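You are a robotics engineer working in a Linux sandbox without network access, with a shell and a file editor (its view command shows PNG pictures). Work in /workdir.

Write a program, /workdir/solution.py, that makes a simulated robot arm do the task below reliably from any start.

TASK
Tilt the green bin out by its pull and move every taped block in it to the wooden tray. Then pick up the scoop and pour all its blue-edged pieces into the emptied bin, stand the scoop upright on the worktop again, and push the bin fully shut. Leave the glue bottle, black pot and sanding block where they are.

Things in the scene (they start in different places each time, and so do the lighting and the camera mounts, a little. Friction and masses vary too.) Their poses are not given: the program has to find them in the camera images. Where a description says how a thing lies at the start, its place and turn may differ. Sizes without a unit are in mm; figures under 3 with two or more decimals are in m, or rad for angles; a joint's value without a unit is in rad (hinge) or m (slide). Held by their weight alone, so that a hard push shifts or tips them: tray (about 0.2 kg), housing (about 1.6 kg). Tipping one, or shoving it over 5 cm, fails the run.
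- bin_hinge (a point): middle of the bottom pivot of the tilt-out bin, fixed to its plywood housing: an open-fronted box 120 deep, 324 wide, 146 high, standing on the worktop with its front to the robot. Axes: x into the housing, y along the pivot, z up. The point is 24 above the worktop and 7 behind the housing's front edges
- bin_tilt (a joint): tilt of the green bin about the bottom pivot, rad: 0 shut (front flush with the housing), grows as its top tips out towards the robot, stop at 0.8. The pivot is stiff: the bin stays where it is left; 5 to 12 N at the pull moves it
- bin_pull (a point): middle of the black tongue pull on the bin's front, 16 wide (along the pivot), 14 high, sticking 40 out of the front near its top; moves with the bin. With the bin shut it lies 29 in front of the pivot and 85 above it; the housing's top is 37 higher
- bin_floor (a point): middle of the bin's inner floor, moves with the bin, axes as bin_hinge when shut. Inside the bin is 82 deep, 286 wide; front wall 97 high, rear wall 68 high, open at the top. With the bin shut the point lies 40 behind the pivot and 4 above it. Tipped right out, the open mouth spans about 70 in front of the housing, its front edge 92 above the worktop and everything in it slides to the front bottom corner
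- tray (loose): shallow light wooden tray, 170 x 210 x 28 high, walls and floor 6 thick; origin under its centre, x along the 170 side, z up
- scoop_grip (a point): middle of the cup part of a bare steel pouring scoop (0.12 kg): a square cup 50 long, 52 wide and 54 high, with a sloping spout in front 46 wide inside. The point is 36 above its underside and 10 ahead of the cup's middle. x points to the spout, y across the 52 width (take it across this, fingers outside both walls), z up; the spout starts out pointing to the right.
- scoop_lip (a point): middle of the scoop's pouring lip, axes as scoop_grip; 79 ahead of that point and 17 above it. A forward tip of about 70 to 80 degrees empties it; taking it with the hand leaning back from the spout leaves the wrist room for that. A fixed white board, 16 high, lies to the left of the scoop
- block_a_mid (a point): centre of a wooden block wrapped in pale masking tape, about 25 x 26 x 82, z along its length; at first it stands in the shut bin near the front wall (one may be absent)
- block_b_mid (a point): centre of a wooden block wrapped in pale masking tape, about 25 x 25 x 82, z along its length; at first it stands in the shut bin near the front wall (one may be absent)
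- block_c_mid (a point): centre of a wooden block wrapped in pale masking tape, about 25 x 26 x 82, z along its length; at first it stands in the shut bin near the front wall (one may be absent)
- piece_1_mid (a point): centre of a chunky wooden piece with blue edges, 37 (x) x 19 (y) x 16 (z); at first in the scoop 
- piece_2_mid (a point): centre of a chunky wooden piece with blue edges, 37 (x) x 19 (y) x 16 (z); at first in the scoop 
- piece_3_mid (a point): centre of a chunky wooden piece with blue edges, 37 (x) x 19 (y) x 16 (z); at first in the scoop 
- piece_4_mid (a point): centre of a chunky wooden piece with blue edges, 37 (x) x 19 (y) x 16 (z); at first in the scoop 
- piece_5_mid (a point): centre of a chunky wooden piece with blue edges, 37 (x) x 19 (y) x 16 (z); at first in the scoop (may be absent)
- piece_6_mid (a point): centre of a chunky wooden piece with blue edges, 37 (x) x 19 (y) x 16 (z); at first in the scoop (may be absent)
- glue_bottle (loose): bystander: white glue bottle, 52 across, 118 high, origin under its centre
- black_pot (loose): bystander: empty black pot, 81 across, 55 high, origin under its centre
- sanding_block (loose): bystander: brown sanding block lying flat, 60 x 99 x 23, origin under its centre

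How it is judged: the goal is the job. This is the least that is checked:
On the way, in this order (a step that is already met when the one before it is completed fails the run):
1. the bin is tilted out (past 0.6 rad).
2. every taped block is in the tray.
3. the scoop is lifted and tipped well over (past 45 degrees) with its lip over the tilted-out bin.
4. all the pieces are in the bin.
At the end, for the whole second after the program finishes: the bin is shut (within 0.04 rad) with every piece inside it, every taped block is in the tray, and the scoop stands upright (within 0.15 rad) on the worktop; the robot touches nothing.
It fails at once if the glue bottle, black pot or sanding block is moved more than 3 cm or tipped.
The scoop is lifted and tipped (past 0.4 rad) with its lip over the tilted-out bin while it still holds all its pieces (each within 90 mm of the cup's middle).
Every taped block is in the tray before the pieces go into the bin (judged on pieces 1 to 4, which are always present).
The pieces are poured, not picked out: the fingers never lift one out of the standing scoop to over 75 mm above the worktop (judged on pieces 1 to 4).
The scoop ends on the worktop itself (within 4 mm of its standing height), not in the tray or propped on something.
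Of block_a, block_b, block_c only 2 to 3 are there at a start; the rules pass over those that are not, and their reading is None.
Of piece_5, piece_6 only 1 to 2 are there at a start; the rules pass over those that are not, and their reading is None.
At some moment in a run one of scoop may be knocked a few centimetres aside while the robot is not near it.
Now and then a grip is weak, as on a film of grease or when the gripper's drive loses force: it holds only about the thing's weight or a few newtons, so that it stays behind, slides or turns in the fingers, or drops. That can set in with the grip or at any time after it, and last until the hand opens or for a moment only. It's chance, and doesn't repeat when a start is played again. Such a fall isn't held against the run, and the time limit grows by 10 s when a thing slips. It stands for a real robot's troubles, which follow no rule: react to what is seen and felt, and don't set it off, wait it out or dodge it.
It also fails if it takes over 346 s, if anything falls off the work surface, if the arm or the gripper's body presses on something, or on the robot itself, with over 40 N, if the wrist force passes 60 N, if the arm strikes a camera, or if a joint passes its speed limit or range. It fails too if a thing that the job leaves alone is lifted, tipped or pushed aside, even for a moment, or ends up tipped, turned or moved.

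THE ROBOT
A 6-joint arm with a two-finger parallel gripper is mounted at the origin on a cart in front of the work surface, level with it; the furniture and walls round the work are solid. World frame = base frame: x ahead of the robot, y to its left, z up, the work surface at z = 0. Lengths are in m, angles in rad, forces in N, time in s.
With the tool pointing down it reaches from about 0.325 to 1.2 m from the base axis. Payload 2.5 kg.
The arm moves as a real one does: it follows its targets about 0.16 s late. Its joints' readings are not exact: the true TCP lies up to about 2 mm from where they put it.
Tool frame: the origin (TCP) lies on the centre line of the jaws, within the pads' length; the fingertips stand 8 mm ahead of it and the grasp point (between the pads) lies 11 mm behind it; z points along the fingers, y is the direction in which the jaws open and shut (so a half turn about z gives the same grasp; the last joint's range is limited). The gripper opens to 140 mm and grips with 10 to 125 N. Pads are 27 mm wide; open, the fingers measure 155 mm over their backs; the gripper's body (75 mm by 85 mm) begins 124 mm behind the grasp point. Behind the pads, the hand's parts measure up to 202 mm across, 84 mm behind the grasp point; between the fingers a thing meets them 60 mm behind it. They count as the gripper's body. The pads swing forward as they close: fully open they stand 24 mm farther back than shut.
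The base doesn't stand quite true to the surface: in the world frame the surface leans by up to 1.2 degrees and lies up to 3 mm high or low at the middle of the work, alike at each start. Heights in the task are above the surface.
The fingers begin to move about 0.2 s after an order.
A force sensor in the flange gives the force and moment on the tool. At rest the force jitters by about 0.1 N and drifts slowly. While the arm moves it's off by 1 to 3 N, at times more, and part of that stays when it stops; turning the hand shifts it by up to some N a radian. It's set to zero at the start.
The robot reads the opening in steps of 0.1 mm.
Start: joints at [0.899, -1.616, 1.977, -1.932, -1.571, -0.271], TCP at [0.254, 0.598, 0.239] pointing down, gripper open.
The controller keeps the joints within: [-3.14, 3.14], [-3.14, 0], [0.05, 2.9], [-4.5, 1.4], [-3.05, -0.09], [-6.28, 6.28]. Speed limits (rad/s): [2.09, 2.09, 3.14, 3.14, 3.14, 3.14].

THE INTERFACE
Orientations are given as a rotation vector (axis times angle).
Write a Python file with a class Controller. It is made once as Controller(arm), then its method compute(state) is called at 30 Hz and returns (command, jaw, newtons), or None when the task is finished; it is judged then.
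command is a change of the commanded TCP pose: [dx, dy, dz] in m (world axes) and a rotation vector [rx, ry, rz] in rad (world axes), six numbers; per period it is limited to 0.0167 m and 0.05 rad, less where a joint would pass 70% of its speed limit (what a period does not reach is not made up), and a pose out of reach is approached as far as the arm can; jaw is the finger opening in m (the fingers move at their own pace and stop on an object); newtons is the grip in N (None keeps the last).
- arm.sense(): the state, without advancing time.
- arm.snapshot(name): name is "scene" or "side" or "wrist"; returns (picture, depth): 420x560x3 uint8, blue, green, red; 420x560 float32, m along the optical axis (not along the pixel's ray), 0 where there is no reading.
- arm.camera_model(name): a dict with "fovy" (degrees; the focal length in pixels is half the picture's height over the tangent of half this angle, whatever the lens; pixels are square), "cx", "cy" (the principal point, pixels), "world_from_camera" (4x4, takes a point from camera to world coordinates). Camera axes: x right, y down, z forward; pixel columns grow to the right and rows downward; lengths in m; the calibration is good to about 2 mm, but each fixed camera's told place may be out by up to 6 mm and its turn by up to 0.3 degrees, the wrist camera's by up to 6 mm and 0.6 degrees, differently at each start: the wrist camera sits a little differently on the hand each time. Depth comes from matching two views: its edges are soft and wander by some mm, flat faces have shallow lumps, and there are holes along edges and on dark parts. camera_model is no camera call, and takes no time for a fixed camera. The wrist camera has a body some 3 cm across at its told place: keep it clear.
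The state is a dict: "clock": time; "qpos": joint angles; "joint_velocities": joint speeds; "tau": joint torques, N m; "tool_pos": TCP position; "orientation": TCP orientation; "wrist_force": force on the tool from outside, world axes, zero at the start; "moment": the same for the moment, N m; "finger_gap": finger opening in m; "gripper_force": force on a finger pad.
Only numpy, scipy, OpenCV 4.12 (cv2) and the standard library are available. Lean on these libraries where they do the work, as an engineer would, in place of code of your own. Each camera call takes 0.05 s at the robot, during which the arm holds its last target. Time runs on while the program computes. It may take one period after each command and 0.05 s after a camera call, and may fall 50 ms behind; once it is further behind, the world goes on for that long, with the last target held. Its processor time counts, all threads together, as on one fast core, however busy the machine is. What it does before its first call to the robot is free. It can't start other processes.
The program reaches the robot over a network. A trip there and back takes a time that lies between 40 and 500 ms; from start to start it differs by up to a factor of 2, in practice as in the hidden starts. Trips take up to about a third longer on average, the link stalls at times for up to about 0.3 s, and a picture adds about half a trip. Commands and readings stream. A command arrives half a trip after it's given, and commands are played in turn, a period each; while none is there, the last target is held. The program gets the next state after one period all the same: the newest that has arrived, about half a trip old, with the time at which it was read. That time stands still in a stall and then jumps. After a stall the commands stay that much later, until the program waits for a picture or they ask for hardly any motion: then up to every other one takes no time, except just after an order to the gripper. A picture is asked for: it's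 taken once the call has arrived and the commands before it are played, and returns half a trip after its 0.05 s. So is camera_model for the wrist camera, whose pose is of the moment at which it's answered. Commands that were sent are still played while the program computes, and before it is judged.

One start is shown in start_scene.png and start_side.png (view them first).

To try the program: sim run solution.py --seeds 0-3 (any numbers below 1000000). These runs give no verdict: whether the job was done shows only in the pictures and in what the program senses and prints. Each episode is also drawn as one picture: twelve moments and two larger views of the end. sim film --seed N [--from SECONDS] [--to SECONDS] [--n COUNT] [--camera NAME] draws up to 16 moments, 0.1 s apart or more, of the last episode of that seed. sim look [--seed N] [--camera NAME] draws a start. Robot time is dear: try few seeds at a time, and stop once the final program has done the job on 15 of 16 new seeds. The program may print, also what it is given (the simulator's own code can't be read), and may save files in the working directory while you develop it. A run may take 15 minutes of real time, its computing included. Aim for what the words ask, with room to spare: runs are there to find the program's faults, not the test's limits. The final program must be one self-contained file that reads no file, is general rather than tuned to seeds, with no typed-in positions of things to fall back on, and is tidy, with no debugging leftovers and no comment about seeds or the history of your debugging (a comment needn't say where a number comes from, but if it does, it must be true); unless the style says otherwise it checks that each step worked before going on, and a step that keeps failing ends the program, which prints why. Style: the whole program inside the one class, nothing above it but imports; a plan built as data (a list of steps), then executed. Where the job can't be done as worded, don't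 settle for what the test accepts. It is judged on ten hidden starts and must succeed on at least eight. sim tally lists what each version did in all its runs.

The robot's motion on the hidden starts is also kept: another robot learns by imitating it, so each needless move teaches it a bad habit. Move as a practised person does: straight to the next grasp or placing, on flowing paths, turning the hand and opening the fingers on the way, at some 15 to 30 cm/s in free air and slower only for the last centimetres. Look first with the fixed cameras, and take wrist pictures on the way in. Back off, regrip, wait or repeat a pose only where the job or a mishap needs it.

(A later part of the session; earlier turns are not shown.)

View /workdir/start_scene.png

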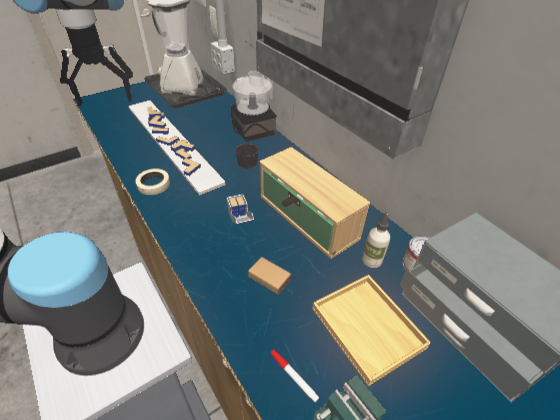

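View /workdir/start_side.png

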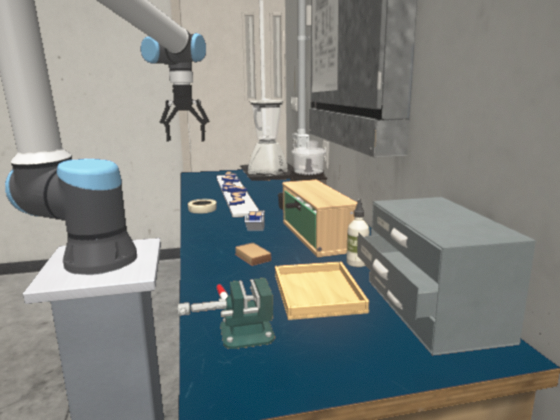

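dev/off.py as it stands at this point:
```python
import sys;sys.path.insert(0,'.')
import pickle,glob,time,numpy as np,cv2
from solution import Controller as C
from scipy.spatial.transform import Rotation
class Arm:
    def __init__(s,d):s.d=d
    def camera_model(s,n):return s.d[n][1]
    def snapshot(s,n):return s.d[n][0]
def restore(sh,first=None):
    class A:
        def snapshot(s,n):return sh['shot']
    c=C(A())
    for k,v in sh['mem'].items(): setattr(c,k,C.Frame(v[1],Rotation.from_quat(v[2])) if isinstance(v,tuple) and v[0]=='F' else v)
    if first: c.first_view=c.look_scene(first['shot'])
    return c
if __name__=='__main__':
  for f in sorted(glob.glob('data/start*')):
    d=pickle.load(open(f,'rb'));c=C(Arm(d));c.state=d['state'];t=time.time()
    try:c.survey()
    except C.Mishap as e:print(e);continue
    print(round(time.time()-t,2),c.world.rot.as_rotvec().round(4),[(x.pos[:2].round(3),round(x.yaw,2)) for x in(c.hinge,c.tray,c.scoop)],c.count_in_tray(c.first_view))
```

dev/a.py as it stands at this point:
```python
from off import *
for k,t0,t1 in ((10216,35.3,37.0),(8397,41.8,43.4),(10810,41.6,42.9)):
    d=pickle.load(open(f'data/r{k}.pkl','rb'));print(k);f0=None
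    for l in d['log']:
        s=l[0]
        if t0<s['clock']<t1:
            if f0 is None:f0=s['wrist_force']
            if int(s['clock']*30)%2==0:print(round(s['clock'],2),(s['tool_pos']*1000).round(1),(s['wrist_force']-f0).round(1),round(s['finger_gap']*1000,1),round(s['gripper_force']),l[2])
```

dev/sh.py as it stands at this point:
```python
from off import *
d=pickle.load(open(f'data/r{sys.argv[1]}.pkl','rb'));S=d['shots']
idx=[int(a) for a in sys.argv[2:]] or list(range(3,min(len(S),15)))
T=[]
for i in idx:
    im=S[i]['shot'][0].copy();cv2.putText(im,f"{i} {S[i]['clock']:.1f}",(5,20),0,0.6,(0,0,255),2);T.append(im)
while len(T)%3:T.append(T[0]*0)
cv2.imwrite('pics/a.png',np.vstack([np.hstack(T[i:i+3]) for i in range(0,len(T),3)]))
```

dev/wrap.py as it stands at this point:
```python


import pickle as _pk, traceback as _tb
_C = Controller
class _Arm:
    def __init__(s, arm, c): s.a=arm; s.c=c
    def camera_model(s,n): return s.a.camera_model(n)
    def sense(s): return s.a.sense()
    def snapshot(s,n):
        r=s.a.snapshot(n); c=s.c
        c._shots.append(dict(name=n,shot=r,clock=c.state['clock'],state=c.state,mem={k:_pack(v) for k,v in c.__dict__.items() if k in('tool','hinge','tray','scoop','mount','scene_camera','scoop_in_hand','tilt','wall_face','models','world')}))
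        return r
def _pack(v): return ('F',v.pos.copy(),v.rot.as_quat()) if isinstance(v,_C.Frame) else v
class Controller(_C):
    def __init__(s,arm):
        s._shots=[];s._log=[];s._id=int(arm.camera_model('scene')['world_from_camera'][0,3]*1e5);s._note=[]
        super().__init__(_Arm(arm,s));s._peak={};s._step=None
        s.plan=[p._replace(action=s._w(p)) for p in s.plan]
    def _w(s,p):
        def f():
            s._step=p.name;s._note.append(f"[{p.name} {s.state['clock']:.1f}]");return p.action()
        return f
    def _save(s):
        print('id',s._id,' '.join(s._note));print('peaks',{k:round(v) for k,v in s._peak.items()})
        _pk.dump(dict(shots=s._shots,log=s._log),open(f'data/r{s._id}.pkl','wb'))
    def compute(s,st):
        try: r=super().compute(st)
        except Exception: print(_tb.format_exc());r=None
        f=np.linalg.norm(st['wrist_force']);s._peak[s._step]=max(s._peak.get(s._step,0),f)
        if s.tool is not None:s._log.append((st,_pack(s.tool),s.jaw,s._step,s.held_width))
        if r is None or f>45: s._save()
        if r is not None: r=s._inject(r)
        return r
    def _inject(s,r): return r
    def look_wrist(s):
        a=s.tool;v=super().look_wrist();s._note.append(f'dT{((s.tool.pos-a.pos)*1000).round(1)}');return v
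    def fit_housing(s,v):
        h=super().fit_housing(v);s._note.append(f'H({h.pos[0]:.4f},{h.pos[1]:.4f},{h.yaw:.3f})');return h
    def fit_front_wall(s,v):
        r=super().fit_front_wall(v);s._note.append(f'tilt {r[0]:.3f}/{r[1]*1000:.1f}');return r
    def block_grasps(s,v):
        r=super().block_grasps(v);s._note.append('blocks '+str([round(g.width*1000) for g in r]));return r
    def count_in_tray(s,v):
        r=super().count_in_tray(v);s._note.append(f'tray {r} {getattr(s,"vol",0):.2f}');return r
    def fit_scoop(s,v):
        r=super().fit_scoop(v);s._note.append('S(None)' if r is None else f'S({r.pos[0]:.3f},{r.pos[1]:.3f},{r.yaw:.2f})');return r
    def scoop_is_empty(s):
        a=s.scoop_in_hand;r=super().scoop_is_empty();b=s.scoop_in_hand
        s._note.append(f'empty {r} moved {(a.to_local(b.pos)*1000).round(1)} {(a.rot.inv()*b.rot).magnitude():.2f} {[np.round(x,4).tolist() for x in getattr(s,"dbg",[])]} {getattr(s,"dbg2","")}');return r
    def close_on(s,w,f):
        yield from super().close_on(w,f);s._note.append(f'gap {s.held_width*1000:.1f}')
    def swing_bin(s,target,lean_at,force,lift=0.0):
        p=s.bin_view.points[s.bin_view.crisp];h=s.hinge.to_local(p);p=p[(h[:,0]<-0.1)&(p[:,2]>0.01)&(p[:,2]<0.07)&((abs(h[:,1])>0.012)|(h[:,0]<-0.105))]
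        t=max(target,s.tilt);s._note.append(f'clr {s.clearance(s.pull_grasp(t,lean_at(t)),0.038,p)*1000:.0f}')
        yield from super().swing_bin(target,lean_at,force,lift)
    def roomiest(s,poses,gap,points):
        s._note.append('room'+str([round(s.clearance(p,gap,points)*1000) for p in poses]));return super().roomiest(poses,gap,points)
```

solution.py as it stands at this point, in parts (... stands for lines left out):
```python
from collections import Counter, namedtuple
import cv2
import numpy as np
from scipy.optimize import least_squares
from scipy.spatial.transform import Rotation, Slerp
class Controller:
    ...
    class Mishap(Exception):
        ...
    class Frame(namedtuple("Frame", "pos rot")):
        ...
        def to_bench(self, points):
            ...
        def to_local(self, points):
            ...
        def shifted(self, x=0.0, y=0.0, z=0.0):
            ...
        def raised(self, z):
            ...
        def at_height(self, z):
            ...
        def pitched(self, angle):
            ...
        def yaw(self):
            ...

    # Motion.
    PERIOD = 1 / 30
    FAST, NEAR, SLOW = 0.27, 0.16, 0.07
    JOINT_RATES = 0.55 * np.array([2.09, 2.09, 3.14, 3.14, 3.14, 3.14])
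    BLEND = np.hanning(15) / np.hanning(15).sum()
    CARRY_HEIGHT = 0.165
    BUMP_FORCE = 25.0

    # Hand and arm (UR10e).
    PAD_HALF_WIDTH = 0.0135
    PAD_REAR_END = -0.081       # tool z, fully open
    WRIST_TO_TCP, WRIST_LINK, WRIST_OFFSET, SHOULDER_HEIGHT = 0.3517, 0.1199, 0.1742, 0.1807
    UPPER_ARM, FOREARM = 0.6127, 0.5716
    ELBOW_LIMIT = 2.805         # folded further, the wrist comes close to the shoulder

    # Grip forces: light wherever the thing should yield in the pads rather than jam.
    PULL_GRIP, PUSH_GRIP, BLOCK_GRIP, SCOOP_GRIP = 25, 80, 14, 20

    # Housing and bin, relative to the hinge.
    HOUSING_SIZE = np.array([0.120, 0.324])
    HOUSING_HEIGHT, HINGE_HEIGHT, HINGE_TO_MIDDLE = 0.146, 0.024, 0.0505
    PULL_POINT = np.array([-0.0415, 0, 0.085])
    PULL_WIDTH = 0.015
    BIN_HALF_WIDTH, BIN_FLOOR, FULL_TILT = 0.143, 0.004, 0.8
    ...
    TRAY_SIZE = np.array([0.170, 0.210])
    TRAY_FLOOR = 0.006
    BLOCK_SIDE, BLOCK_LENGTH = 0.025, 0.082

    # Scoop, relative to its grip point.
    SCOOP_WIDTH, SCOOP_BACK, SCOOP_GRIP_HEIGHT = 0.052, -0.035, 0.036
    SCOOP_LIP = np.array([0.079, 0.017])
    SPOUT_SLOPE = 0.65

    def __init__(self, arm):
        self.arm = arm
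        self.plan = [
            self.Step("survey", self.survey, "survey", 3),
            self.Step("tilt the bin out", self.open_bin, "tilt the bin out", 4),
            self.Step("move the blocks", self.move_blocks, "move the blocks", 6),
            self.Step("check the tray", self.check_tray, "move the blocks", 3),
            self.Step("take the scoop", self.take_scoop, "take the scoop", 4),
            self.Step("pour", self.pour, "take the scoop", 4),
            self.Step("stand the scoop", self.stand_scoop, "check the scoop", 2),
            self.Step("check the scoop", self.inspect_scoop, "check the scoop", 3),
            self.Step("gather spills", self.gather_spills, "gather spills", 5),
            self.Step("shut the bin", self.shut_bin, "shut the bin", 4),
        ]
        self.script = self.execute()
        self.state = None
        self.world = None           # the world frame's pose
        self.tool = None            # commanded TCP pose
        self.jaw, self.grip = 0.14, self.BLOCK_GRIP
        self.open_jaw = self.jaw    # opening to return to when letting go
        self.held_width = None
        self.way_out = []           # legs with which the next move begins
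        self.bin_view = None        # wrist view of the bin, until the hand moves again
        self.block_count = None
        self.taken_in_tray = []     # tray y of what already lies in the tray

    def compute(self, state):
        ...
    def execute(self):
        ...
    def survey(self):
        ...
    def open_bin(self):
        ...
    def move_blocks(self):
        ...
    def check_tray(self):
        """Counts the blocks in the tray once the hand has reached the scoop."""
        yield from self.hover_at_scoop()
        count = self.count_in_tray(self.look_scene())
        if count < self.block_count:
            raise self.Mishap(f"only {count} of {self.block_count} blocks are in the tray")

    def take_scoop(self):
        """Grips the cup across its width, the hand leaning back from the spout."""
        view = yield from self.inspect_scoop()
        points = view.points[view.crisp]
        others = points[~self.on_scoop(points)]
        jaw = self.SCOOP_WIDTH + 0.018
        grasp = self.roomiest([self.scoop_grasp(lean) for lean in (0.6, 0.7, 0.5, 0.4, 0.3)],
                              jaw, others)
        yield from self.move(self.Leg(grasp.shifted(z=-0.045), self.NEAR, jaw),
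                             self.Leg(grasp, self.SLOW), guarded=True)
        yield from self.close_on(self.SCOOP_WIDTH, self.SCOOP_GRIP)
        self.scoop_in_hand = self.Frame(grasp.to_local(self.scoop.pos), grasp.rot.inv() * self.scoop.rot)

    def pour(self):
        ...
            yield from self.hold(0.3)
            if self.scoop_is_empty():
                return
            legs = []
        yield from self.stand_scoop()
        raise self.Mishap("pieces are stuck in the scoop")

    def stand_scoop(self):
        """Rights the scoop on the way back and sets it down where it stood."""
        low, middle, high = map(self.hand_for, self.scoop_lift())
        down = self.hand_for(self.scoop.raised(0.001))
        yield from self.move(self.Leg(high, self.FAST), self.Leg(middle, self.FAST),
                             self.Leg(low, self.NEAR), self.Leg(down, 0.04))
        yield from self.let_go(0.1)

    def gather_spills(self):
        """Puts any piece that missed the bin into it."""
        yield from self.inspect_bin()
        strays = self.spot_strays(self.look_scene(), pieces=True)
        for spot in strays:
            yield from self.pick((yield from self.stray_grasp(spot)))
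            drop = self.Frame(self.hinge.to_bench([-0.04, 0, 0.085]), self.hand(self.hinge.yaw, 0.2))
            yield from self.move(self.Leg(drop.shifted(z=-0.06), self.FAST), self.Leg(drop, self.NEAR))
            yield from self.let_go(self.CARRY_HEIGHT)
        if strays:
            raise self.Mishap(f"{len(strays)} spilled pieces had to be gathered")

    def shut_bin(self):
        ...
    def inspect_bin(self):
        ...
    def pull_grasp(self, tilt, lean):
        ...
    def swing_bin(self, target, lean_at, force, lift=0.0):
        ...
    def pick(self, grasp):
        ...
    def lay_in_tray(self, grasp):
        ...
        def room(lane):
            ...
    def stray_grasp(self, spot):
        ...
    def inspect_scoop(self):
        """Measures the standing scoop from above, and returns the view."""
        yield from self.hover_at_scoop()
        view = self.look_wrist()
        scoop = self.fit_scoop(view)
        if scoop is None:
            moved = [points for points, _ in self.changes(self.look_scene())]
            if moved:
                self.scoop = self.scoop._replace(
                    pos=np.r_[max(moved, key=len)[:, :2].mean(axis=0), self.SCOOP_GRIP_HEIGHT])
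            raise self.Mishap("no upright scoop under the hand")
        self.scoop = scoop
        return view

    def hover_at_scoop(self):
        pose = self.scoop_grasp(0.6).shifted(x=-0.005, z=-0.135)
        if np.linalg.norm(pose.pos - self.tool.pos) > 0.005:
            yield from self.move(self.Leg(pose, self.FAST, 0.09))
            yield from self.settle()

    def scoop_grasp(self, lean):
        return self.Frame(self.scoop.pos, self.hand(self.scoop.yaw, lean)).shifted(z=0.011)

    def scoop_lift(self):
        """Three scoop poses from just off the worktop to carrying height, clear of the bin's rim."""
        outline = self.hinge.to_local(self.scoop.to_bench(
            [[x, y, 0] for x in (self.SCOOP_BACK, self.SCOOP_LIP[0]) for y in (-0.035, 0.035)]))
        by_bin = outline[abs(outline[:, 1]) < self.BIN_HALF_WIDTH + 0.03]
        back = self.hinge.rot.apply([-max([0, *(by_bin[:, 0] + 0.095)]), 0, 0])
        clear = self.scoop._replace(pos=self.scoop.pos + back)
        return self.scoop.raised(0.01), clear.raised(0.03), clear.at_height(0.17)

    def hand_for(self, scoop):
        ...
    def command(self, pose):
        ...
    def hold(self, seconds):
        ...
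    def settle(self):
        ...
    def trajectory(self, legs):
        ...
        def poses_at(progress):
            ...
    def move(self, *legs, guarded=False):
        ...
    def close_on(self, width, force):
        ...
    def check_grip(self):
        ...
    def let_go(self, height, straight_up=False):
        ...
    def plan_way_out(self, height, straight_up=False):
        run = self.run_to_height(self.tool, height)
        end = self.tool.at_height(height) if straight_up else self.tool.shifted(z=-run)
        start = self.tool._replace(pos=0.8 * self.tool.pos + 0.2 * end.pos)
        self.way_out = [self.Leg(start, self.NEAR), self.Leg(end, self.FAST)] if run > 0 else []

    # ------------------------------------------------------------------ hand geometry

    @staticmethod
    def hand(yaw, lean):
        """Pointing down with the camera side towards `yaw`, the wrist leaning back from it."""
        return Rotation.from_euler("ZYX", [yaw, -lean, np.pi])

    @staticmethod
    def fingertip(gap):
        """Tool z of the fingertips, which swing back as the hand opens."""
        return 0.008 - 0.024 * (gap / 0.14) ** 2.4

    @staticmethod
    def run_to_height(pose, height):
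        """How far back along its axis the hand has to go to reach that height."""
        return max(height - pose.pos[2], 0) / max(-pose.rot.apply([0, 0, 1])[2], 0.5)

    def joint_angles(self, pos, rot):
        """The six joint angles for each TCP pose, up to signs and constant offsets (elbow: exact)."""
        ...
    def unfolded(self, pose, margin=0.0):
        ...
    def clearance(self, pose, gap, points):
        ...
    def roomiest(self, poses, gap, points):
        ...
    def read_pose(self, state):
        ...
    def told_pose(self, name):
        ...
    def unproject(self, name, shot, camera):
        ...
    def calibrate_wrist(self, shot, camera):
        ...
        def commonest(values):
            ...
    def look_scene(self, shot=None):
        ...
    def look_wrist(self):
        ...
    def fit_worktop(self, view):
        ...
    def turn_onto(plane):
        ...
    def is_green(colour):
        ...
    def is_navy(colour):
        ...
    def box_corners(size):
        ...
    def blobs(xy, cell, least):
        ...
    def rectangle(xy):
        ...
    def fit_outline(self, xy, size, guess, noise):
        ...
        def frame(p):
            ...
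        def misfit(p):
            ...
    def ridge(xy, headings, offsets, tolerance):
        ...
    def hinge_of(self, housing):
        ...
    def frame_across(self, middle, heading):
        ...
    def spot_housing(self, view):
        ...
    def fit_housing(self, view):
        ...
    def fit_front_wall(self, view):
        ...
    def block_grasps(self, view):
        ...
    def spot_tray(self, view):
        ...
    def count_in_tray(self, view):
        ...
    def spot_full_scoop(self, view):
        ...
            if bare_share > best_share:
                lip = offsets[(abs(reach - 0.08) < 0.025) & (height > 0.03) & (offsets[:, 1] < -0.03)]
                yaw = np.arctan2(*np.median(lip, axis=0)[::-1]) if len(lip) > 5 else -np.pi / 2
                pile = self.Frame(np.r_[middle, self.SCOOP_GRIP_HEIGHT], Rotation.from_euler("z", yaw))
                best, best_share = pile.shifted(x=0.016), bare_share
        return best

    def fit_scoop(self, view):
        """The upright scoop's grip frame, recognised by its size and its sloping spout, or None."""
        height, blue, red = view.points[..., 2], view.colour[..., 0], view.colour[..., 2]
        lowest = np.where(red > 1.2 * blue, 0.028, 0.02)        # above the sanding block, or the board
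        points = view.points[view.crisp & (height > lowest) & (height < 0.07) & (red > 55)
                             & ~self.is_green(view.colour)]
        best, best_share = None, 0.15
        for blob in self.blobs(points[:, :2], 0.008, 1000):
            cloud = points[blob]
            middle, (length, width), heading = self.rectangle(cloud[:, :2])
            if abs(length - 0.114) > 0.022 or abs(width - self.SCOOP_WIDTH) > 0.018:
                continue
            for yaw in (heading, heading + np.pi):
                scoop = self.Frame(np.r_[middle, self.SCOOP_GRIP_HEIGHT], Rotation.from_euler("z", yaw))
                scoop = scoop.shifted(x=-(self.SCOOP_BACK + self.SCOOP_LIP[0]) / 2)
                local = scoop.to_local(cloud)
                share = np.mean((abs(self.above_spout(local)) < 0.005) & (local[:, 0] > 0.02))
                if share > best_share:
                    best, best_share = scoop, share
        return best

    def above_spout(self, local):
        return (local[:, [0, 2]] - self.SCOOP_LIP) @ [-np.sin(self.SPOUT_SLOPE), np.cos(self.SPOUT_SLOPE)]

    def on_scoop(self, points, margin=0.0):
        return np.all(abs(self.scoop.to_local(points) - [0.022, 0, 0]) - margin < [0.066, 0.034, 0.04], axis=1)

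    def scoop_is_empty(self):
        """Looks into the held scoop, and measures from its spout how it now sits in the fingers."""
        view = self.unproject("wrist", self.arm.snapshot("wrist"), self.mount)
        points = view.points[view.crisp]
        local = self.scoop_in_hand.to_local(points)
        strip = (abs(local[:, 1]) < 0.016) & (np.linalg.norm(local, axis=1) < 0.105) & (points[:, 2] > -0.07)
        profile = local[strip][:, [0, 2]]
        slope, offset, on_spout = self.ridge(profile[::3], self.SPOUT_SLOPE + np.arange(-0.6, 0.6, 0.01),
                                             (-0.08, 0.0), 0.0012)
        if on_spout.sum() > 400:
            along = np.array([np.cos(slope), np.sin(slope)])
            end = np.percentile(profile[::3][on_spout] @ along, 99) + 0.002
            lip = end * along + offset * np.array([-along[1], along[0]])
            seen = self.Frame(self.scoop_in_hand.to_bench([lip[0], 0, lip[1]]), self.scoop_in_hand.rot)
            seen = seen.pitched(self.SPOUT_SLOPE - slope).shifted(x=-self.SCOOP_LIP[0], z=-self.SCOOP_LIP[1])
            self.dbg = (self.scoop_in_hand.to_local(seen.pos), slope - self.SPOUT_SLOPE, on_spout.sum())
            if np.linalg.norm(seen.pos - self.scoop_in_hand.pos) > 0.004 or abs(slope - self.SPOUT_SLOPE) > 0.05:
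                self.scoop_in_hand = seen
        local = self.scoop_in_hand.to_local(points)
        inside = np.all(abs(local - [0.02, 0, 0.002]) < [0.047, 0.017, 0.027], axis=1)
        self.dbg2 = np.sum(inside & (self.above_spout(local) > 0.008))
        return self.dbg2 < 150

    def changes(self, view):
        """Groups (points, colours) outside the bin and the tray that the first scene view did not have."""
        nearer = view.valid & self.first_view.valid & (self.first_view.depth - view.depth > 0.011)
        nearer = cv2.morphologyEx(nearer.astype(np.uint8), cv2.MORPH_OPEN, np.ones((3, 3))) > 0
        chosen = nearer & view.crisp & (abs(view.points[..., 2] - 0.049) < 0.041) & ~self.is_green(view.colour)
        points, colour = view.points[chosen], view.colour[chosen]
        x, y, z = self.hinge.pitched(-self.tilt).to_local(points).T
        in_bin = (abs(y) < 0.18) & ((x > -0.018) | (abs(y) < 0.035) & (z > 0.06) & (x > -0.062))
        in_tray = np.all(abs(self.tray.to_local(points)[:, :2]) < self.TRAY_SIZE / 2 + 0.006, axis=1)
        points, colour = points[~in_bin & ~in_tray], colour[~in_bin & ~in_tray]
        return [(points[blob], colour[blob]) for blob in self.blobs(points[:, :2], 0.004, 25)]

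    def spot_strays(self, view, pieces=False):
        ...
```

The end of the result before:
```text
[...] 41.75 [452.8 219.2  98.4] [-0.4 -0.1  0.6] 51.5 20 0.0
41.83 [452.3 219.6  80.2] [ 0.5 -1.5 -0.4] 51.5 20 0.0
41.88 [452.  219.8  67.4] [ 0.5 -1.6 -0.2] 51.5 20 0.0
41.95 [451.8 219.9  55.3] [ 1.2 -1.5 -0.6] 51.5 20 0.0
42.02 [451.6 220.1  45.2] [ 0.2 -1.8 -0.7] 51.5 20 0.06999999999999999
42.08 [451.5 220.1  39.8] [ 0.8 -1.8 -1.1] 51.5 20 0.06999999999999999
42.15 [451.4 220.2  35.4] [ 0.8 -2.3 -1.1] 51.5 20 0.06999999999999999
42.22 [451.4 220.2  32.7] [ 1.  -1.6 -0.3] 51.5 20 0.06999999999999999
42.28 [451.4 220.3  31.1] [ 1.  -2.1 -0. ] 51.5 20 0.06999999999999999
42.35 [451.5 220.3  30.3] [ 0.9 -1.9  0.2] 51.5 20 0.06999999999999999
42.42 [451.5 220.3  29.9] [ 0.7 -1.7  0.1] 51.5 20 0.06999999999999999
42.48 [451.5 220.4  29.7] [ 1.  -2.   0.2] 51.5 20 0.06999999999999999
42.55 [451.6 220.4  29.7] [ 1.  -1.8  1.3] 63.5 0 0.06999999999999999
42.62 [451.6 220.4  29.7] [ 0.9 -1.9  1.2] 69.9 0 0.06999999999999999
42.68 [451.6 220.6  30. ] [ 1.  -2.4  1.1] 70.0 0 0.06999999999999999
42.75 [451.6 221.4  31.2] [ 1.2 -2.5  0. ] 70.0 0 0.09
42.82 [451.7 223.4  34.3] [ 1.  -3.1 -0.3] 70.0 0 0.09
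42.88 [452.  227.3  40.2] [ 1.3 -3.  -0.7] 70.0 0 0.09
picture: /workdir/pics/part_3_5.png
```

```bash
cd /workdir; cat > dev/a.py <<'E'
from off import *
T=[]
for k in (10810,10216,11485,8393,8204,9430,8397,8453):
    d=pickle.load(open(f'data/r{k}.pkl','rb'));S=d['shots'];c=restore(S[7])
    v=c.unproject('wrist',S[7]['shot'],c.mount);p=c.scoop_in_hand.to_local(v.points[v.crisp]);p=p[(abs(p[:,1])<0.016)&(np.linalg.norm(p,axis=1)<0.11)]
    fl=p[(abs(p[:,0]+0.008)<0.016)&(abs(p[:,2]+0.033)<0.01)];a=np.polyfit(fl[:,0],fl[:,2],1)
    bw=p[(abs(p[:,0]+0.035)<0.008)&(abs(p[:,2])<0.012)]
    sp=p[(abs(p[:,0]-0.048)<0.022)&(abs(c.above_spout(p))<0.008)];b=np.polyfit(sp[:,0],sp[:,2],1)
    print(k,'floor slope,z',a[0].round(3),(a[1]*1000).round(1),'back',(np.median(bw[:,0])*1000).round(1),'spout',np.arctan(b[0]).round(3),'corner x',round((a[1]-b[1])/(b[0]-a[0])*1000,1))
    f=[(l[0]['clock'],l[0]['wrist_force'],l[0]['tool_pos'],l[0]['finger_gap'],l[3]) for l in d['log'] if l[3] in('take the scoop','pour','stand the scoop','check the scoop')]
    i=[j for j,x in enumerate(f) if x[3]<0.0525][0];j=[j for j,x in enumerate(f) if x[3]<0.0525][-1]
    print('   grasp dF',[(f[n][1]-f[i-5][1])[2].round(1).item() for n in range(i-1,i+30,2)],'z',f[i][2].round(4))
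    print('   down dF',[(f[n][1]-f[j+6][1])[2].round(1).item() for n in range(j-12,j+2,2)],'z',f[j][2].round(4))
E
python3 dev/a.py
```

View /workdir/pics/part_3_5.png

```text
10810 floor slope,z 0.001 -32.8 back nan spout 0.661 corner x 13.1
   grasp dF [0.4, 3.3, 3.4, 3.4, 3.2, 3.3, 3.1, 1.3, -1.8, -2.0, -2.4, -2.9, -3.3, -3.9, -3.4, -2.4] z [0.4517 0.2204 0.0288]
   down dF [-2.2, -2.1, -1.3, -1.1, -0.9, -1.0, -0.8] z [0.4515 0.2204 0.0297]
10216 floor slope,z 0.016 -32.6 back nan spout 0.67 corner x 15.8
   grasp dF [0.0, 3.3, 3.1, 3.2, 3.5, 3.4, 3.4, 2.4, -1.5, -3.0, -3.4, -3.0, -3.9, -3.9, -4.5, -3.9] z [0.4704 0.1957 0.0277]
   down dF [-1.8, -1.5, -1.5, 11.3, 16.1, 17.9, 18.5] z [0.4711 0.1954 0.0296]
11485 floor slope,z -0.002 -33.3 back nan spout 0.657 corner x 7.8
   grasp dF [-0.1, -0.1, 2.7, 2.9, 2.6, 2.6, 0.3, -2.3, -3.2, -3.1, -3.6, -3.5, -4.0, -5.0, -3.5, -3.0] z [0.4226 0.2336 0.027 ]
   down dF [-1.6, -1.3, -1.0, -0.8, -0.8, -0.7, -0.9] z [0.4245 0.2273 0.0292]
8393 floor slope,z -0.007 -32.9 back nan spout 0.653 corner x 11.5
   grasp dF [-0.0, 2.0, 2.6, 2.5, 2.5, 2.6, 2.1, 1.1, -1.9, -2.7, -2.9, -3.6, -3.3, -4.3, -3.6, -4.4] z [0.4051 0.198  0.0288]
   down dF [-1.7, -1.1, -1.5, -1.4, -0.8, -0.6, -0.7] z [0.4049 0.198  0.0298]
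8204 floor slope,z 0.005 -32.8 back nan spout 0.656 corner x 13.0
   grasp dF [0.2, 2.1, 2.6, 2.7, 3.0, 3.0, 1.3, -1.9, -2.5, -2.4, -3.0, -3.1, -4.7, -3.7, -3.9, -3.8] z [0.417  0.2545 0.0297]
   down dF [-1.7, -1.4, -1.4, -1.6, -1.3, -1.1, -0.9] z [0.4169 0.2544 0.0307]
9430 floor slope,z 0.003 -32.8 back nan spout 0.674 corner x 14.2
   grasp dF [0.5, 3.5, 3.2, 3.1, 3.0, 3.2, 0.7, -2.3, -1.9, -2.4, -3.6, -3.3, -3.7, -2.7, -2.8, -2.7] z [0.3867 0.2414 0.0298]
   down dF [-3.0, -2.5, -2.1, -1.5, -1.5, -1.5, -1.6] z [0.3866 0.2413 0.0309]
8397 floor slope,z -0.002 -33.3 back nan spout 0.667 corner x 14.4
   grasp dF [0.1, 2.4, 3.0, 3.0, 3.0, 3.1, 3.0, 1.1, -1.7, -2.2, -2.9, -2.9, -3.3, -3.1, -4.3, -3.5] z [0.3402 0.2779 0.0313]
   down dF [-1.9, -1.3, -1.6, 16.1, 19.7, 21.0, 21.3] z [0.3411 0.2778 0.0333]
8453 floor slope,z -0.057 -38.6 back -34.0 spout 0.605 corner x 11.0
   grasp dF [-0.1, 2.3, 3.4, 3.4, 3.4, 3.5, 3.7, 2.6, -1.3, -2.1, -3.3, -4.2, -3.6, -3.2, -3.2, -3.3] z [0.4188 0.1888 0.0288]
   down dF [-2.6, -1.2, -1.2, -0.9, -0.9, -0.8, -0.9] z [0.4186 0.1858 0.0372]
numpy/_core/fromnumeric.py:3860: RuntimeWarning: Mean of empty slice.
  return _methods._mean(a, axis=axis, dtype=dtype,
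numpy/_core/_methods.py:144: RuntimeWarning: invalid value encountered in scalar divide
  ret = ret.dtype.type(ret / rcount)
```

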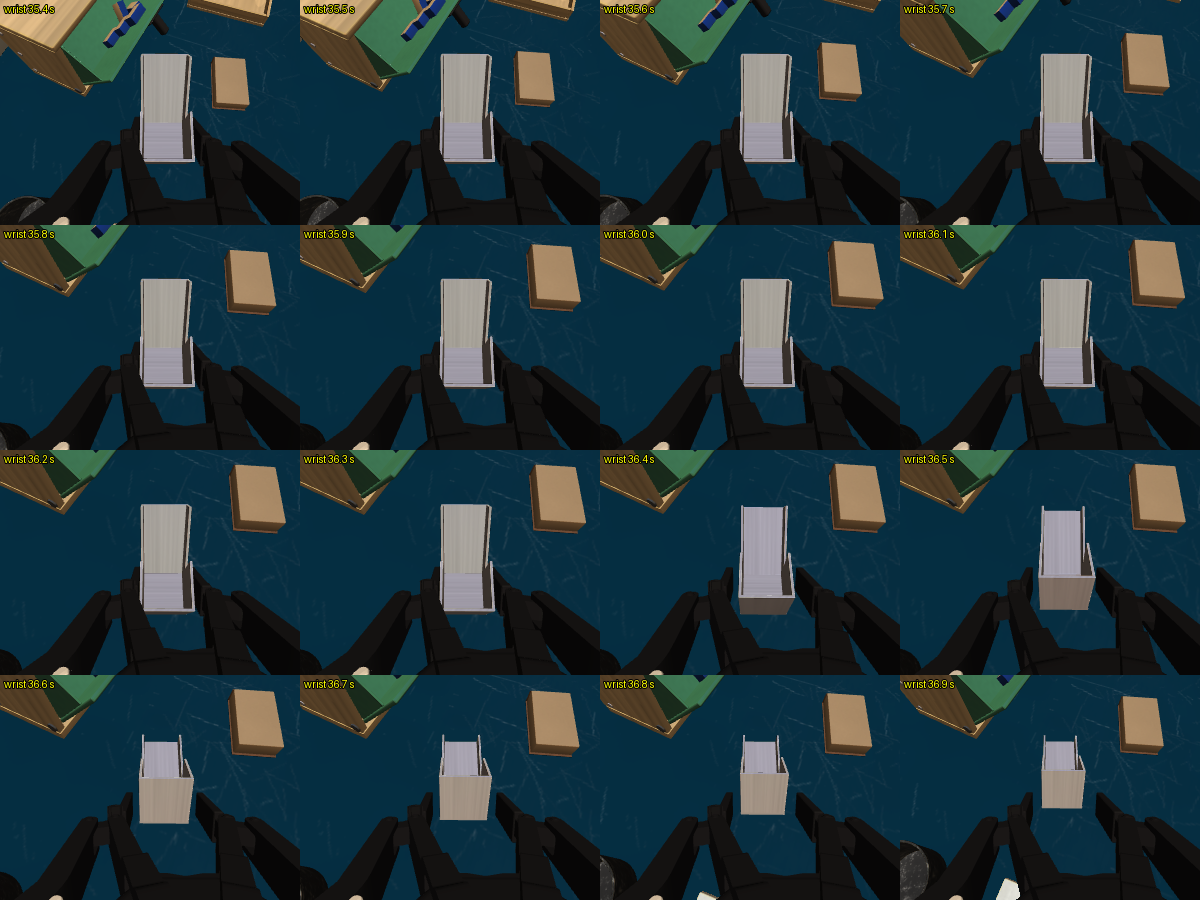

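```bash
cd /workdir; cat > dev/a.py <<'E'
from off import *
o=np.full((8*200,1500,3),255,np.uint8)
for n,k in enumerate((10810,10216,11485,8393,8204,9430,8397,8453)):
    d=pickle.load(open(f'data/r{k}.pkl','rb'))
    L=[l for l in d['log'] if l[3] in('take the scoop','pour','stand the scoop','check the scoop') and l[0]['finger_gap']<0.06];t=np.array([l[0]['clock'] for l in L]);t-=t[0]
    F=np.array([l[0]['wrist_force'] for l in L]);F-=F[0]
    for y,col in ((F[:,0]*4,(0,0,255)),(F[:,1]*4,(0,160,0)),(F[:,2]*4,(255,0,0)),(np.array([l[0]['gripper_force'] for l in L])*3,(0,0,0)),(np.array([l[0]['tool_pos'][2] for l in L])*500-90,(150,150,150)),((np.array([l[0]['finger_gap'] for l in L])-0.0515)*20000-50,(200,0,200))):
        cv2.polylines(o,[np.c_[t*160,n*200+100-y.clip(-99,99)].astype(np.int32)],False,col)
    cv2.putText(o,str(k),(1400,n*200+30),0,0.7,(0,0,0))
cv2.imwrite('pics/a.png',o)
E
python3 dev/a.py
```

View /workdir/pics/a.png

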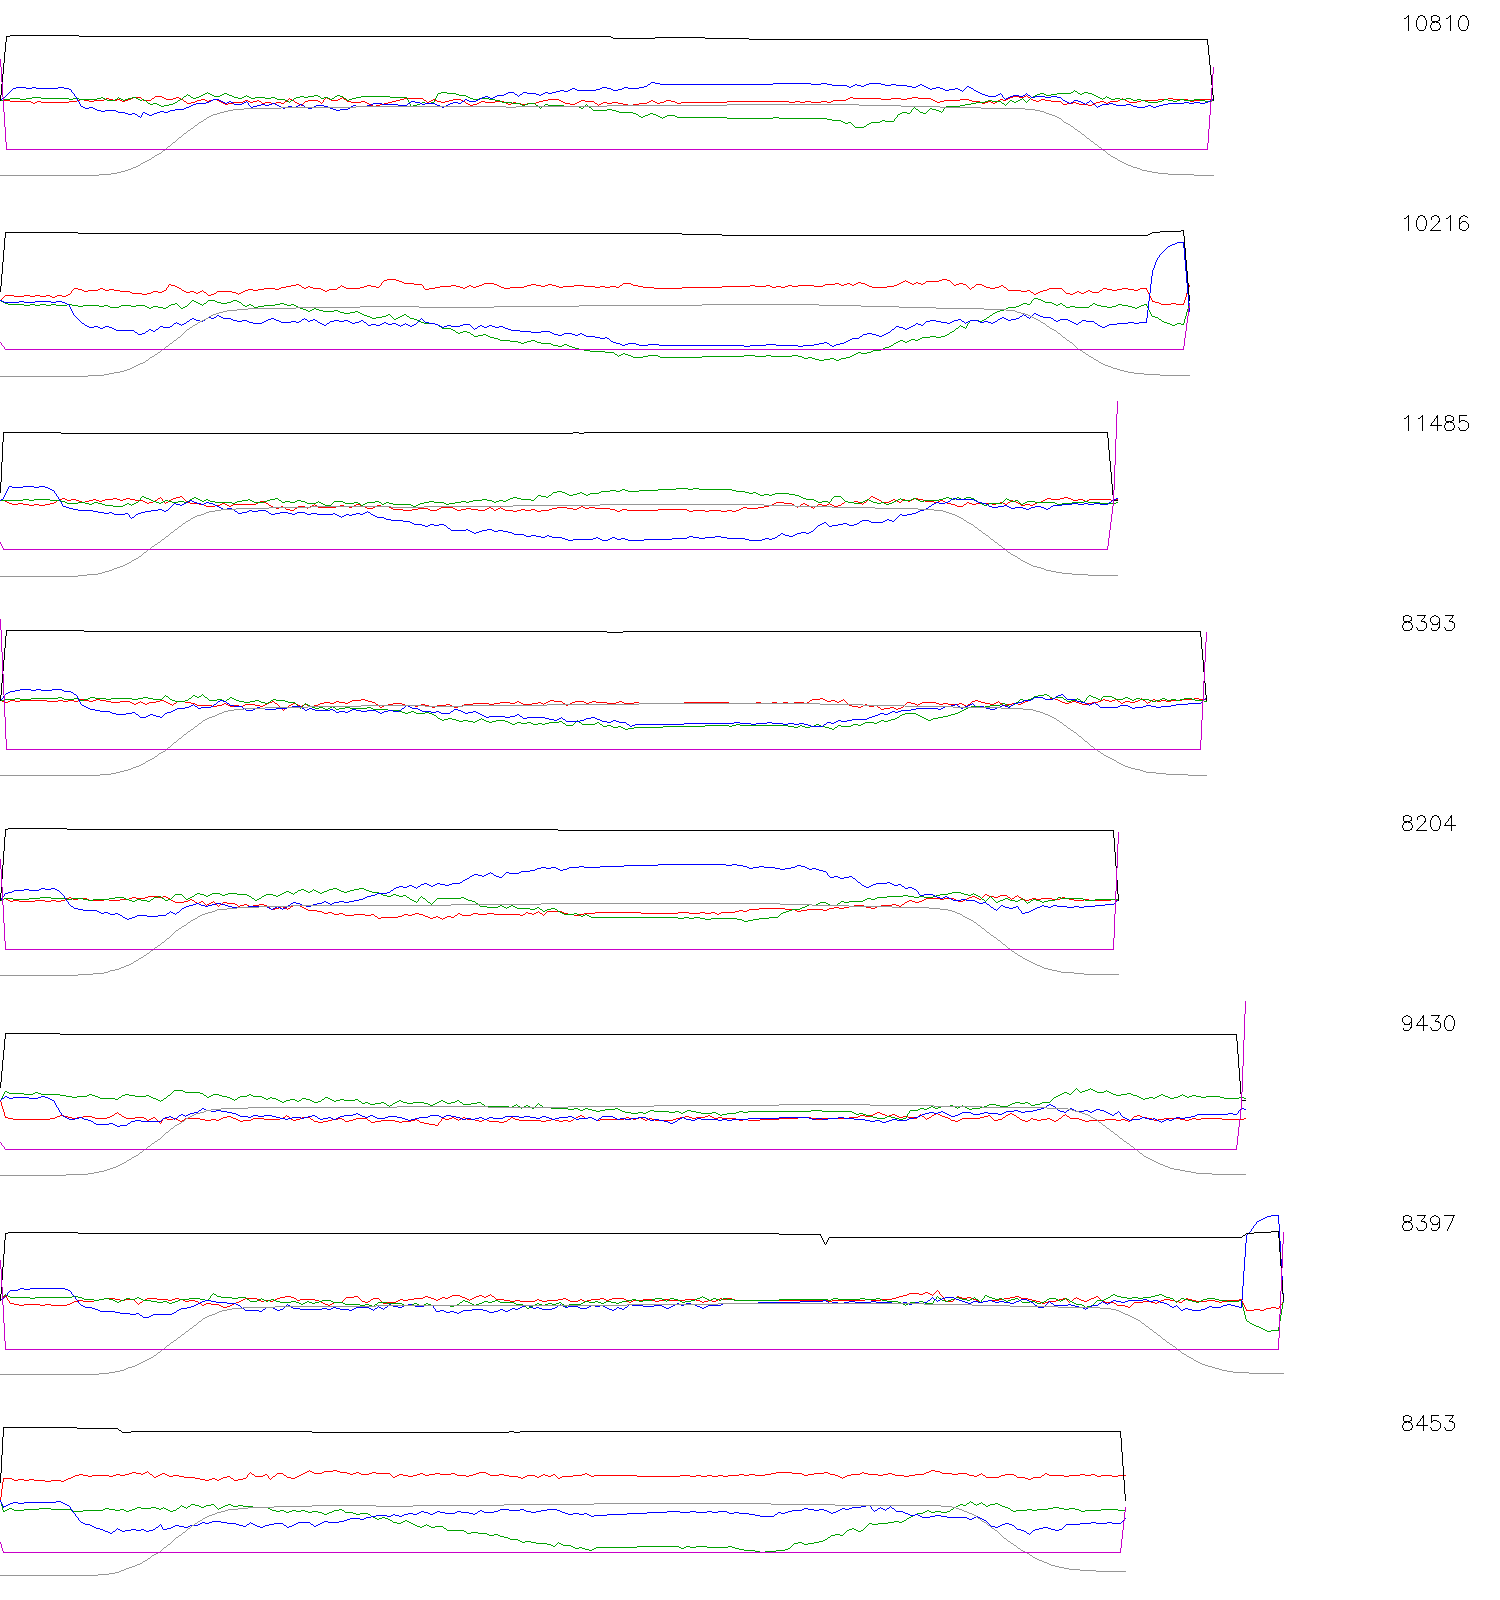

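```bash
cd /workdir; python3 - <<'E'
s=open('solution.py').read()
def rep(a,b,n=1):
    global s
    assert s.count(a)==n,a
    s=s.replace(a,b)
def cut(a,b,new):
    global s
    i=s.index(a);j=s.index(b,i) if b else len(s);s=s[:i]+new+s[j:]
rep("SPOUT_SLOPE = 0.65\n",'''SPOUT_SLOPE = 0.66
    SCOOP_RESTS = ((0.0, SCOOP_GRIP_HEIGHT), (SPOUT_SLOPE, 0.038))      # pitch, height: upright, nose down
''')
rep("PULL_GRIP, PUSH_GRIP, BLOCK_GRIP, SCOOP_GRIP = 25, 80, 14, 20","PULL_GRIP, PUSH_GRIP, BLOCK_GRIP, SCOOP_GRIP, LIGHTEST_GRIP = 25, 80, 14, 20, 10")
rep("    BUMP_FORCE = 25.0\n","    BUMP_FORCE = 25.0\n    ARM_STIFFNESS = 15000       # N/m, pressing down on the worktop\n")
rep('self.Step("check the scoop", self.inspect_scoop, "check the scoop", 3),','self.Step("check the scoop", self.check_scoop, "check the scoop", 4),')
cut("    def take_scoop(","    def pour(",'''    def take_scoop(self):
        yield from self.grip_scoop((yield from self.inspect_scoop()))

''')
cut("    def stand_scoop(","    def gather_spills(",'''    def stand_scoop(self):
        """Rights the scoop on the way back and sets it down where it stood."""
        _, middle, high = map(self.hand_for, self.scoop_lift())
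        self.way_out = [self.Leg(high, self.FAST), self.Leg(middle, self.FAST)]
        yield from self.set_scoop_down()

    def check_scoop(self):
        """Looks at the scoop as the hand withdraws, and stands it up if it has toppled on its spout."""
        view = yield from self.inspect_scoop()
        if self.scoop.rot.apply([0, 0, 1])[2] < np.cos(0.1):
            yield from self.grip_scoop(view)
            yield from self.set_scoop_down()
            raise self.Mishap("the scoop had toppled and was stood up again")

''')
rep('''    def hover_at_scoop(self):
        pose = self.scoop_grasp(0.6).shifted(x=-0.005, z=-0.135)
''','''    def grip_scoop(self, view):
        """Grips the cup across its width, the hand leaning back from the spout."""
        points = view.points[view.crisp]
        jaw = self.SCOOP_WIDTH + 0.018
        grasp = self.roomiest([self.scoop_grasp(self.scoop, lean) for lean in (0.6, 0.7, 0.5, 0.4, 0.3)],
                              jaw, points[~self.on_scoop(points)])
        yield from self.move(self.Leg(grasp.shifted(z=-0.045), self.NEAR, jaw),
                             self.Leg(grasp, self.SLOW), guarded=True)
        yield from self.close_on(self.SCOOP_WIDTH, self.SCOOP_GRIP)
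        self.scoop_in_hand = self.Frame(grasp.to_local(self.scoop.pos), grasp.rot.inv() * self.scoop.rot)
        self.scoop = self.upright(self.scoop)

    def set_scoop_down(self):
        """Lowers the scoop and takes any load off it first: let go under load, it springs over."""
        self.grip = self.LIGHTEST_GRIP
        yield from self.move(self.Leg(self.hand_for(self.scoop.raised(0.012)), self.NEAR),
                             self.Leg(self.hand_for(self.scoop.raised(0.001)), 0.04))
        hanging = self.state["wrist_force"][2]      # readings lag, so this is from before touchdown
        for _ in range(3):
            yield from self.hold(0.2)
            yield from self.settle()
            load = self.state["wrist_force"][2] - hanging
            if load < 4.5:
                break
            yield from self.move(self.Leg(self.tool.raised(load / self.ARM_STIFFNESS), self.SLOW))
        yield from self.let_go(0.1)

    def hover_at_scoop(self):
        pose = self.scoop_grasp(self.upright(self.scoop), 0.6).shifted(x=-0.005, z=-0.135)
''')
cut("    def scoop_grasp(","    def scoop_lift(",'''    def upright(self, scoop):
        return self.Frame(scoop.pos, Rotation.from_euler("z", scoop.yaw)).at_height(self.SCOOP_GRIP_HEIGHT)

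    def scoop_grasp(self, scoop, lean):
        return self.Frame(scoop.pos, scoop.rot * self.hand(0, lean)).shifted(z=0.011)

''')
rep('"no upright scoop under the hand"','"no scoop that can be gripped is under the hand"')
rep('"""Measures the standing scoop from above','"""Measures the scoop from above')
rep('''    @staticmethod
    def box_corners''','''    @staticmethod
    def is_steel(colour):
        blue, green, red = np.moveaxis(colour, -1, 0)
        return (red > 45) & (red < 1.27 * blue) & (np.maximum(blue, green) < 1.35 * red)

    @staticmethod
    def box_corners''')
cut("    def fit_scoop(","    def above_spout(",'''    def scoop_misfit(self, local):
        """Distance of points in the scoop's frame from the nearest of its plates."""
        def plate(points, middle, half):
            return np.linalg.norm(np.maximum(abs(points - middle) - half, 0), axis=1)

        cup = np.c_[local[:, 0], abs(local[:, 1]), local[:, 2]]
        along = (local[:, [0, 2]] - self.SCOOP_LIP) @ [np.cos(self.SPOUT_SLOPE), np.sin(self.SPOUT_SLOPE)]
        spout = np.c_[along, cup[:, 1], self.above_spout(local)]
        return np.min([plate(cup, [-0.0345, 0, -0.009], [0, 0.025, 0.026]),
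                       plate(cup, [-0.010, 0, -0.033], [0.024, 0.025, 0]),
                       plate(cup, [-0.010, 0.025, -0.009], [0.024, 0, 0.026]),
                       plate(spout, [-0.042, 0, 0], [0.041, 0.023, 0]),
                       plate(spout, [-0.042, 0.023, 0.007], [0.041, 0, 0.008])], axis=0)

    def match_scoop(self, points, starts, adjust):
        """The best pose near one of the starts, or None. `adjust` applies two shifts and a turn."""
        points = points[::len(points) // 400 + 1]
        best, best_share = None, 0.6
        for start in starts:
            fit = least_squares(lambda p: self.scoop_misfit(adjust(start, p).to_local(points)), np.zeros(3),
                                loss="soft_l1", f_scale=0.001, x_scale=[0.01, 0.01, 0.3], ftol=1e-4, max_nfev=25)
            share = np.mean(fit.fun < 0.002)
            if share > best_share:
                best, best_share = adjust(start, fit.x), share
            self.dbg = (best_share,)
            if share > 0.88:
                break
        return best

    def fit_scoop(self, view):
        """The grip frame of the scoop as it rests on the worktop, upright or nose down, or None."""
        def slide(pose, p):
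            return self.Frame(pose.pos + [p[0], p[1], 0], Rotation.from_euler("z", p[2]) * pose.rot)

        height = view.points[..., 2]
        off_board = abs(height - 0.016) > 0.005
        points = view.points[view.crisp & self.is_steel(view.colour) & off_board & (abs(height - 0.045) < 0.038)]
        groups = [points[blob] for blob in self.blobs(points[:, :2], 0.01, 800)]
        for group in sorted(groups, key=lambda group: np.linalg.norm(group.mean(axis=0) - self.scoop.pos)):
            middle, (length, width), heading = self.rectangle(group[:, :2])
            if not (0.04 < width < 0.085 and length < 0.15):
                continue
            yaws = sorted(heading + np.arange(4) * np.pi / 2, key=lambda yaw: -np.cos(yaw - self.scoop.yaw))
            starts = [self.Frame(np.r_[middle, rest], Rotation.from_euler("z", yaw)).shifted(x=-0.02).pitched(pitch)
                      for yaw in yaws for pitch, rest in self.SCOOP_RESTS]
            scoop = self.match_scoop(group, starts, slide)
            if scoop is not None:
                return scoop
        return None

''')
rep("< [0.066, 0.034, 0.04], axis=1)","< [0.066, 0.034, 0.042], axis=1)")
cut("    def scoop_is_empty(","    def changes(",'''    def scoop_is_empty(self):
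        """Looks into the held scoop, and measures how it now sits between the pads."""
        def slip(pose, p):
            return pose.shifted(x=p[0], z=p[1]).pitched(p[2])

        view = self.unproject("wrist", self.arm.snapshot("wrist"), self.mount)
        local = self.scoop_in_hand.to_local(view.points)
        between = view.crisp & (abs(local[..., 1]) < 0.018) & (np.linalg.norm(local, axis=2) < 0.11)
        steel = view.points[between & self.is_steel(view.colour)]
        if len(steel) > 500:
            starts = [self.scoop_in_hand.pitched(turn) for turn in (0, -0.4, 0.4, -0.8, 0.8)]
            self.scoop_in_hand = self.match_scoop(steel, starts, slip) or self.scoop_in_hand
        local = self.scoop_in_hand.to_local(view.points[between & ~self.is_steel(view.colour)])
        inside = np.all(abs(local - [0.02, 0, 0.002]) < [0.047, 0.017, 0.03], axis=1)
        self.dbg2 = np.sum(inside & (self.above_spout(local) > 0.008))
        return self.dbg2 < 150

''')
open('solution.py','w').write(s)
w=open('dev/wrap.py').read()
w=w.replace("{r.yaw:.2f})')","{r.yaw:.2f},up {r.rot.apply([0,0,1])[2]:.2f},{s.dbg[0]:.2f})')")
open('dev/wrap.py','w').write(w)
E
cat > dev/a.py <<'E'
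from off import *
for k in (10810,10216,11485,8393,8204,9430,8397,8453,9714,11332,9251,10208):
    S=pickle.load(open(f'data/r{k}.pkl','rb'))['shots'];o=[]
    for i,s in enumerate(S):
        if s['name']!='wrist' or i<4:continue
        c=restore(s);c.arm.sense=lambda:dict(joint_velocities=np.ones(6));t=time.time()
        if i==7:
            a=c.scoop_in_hand;r=c.scoop_is_empty();b=c.scoop_in_hand;o.append(f'hand {r} {c.dbg2} {(a.to_local(b.pos)*1000).round(1)} {(a.rot.inv()*b.rot).as_rotvec()[1]:.3f} {c.dbg[0]:.2f} {time.time()-t:.2f}s')
        elif c.tool.pos[2]<0.17:
            v=c.look_wrist();t=time.time();r=c.fit_scoop(v);o.append('None' if r is None else f'S({r.pos[0]:.4f},{r.pos[1]:.4f},{r.yaw:.2f},up {r.rot.apply([0,0,1])[2]:.2f},{c.dbg[0]:.2f}) {time.time()-t:.2f}s')
    print(k,' | '.join(o))
E
python3 dev/a.py
```

```text
10810 S(0.4421,0.2289,-1.55,up 1.00,0.61) 0.44s | hand True 0 [-1.1 -0.   0.4] -0.001 0.98 0.14s | S(0.4527,0.2294,-1.67,up 1.00,0.99) 0.04s
10216 S(0.4677,0.2017,-1.18,up 1.00,0.70) 0.31s | hand True 0 [ 1.2 -0.   0.6] -0.013 0.98 0.07s | S(0.4787,0.1709,-1.21,up 0.79,0.98) 0.11s | S(0.4811,0.1720,-1.21,up 0.79,0.99) 0.09s
11485 S(0.4177,0.2470,-1.22,up 1.00,0.93) 0.03s | hand True 0 [-6.6  0.  -0.3] 0.004 0.98 0.08s | S(0.4208,0.2417,-1.26,up 1.00,0.95) 0.03s
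8393 S(0.4116,0.2053,-2.50,up 1.00,0.94) 0.04s | hand True 0 [-2.7 -0.   0.2] 0.006 0.99 0.08s | S(0.4127,0.2046,-2.54,up 1.00,0.97) 0.05s
8204 S(0.4198,0.2625,-1.91,up 1.00,0.91) 0.05s | hand True 0 [-1.3  0.   0.2] -0.001 1.00 0.07s | S(0.4181,0.2633,-1.93,up 1.00,0.97) 0.04s | S(0.4182,0.2635,-1.94,up 1.00,0.95) 0.04s
9430 S(0.3899,0.2489,-1.93,up 1.00,0.94) 0.04s | hand True 0 [-0.3 -0.   0.3] -0.015 0.99 0.07s | S(0.3896,0.2494,-1.94,up 1.00,0.97) 0.03s
8397 S(0.3344,0.2837,-0.89,up 1.00,0.92) 0.06s | hand True 0 [ 0.2  0.  -0.1] -0.009 0.99 0.07s | S(0.3583,0.2599,-0.88,up 0.79,1.00) 0.08s
8453 S(0.4181,0.1969,-1.53,up 1.00,0.93) 0.04s | hand True 0 [-1.7 -0.  -5.4] 0.057 0.99 0.09s | S(0.4171,0.1965,-1.56,up 1.00,0.98) 0.03s
9714 S(0.4643,0.2644,-2.06,up 1.00,0.94) 0.04s | hand True 0 [0.5 0.  0.2] -0.002 0.99 0.07s | S(0.4636,0.2665,-2.08,up 1.00,0.96) 0.03s
11332 S(0.4343,0.1562,-1.75,up 1.00,0.61) 0.37s | hand True 0 [-4.5  0.  -2.5] -0.004 0.98 0.09s | S(0.3963,0.1191,-1.58,up 1.00,0.95) 0.04s
9251 S(0.4505,0.2199,-1.98,up 1.00,0.94) 0.04s | hand True 0 [-0.5  0.   0.7] -0.007 0.99 0.07s | S(0.4877,0.1941,-1.93,up 1.00,0.97) 0.03s
10208 S(0.4184,0.2434,-1.88,up 1.00,0.97) 0.04s | hand True 0 [-1.5  0.  -0. ] 0.006 0.99 0.06s | S(0.3720,0.2418,-1.91,up 1.00,0.97) 0.03s
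```

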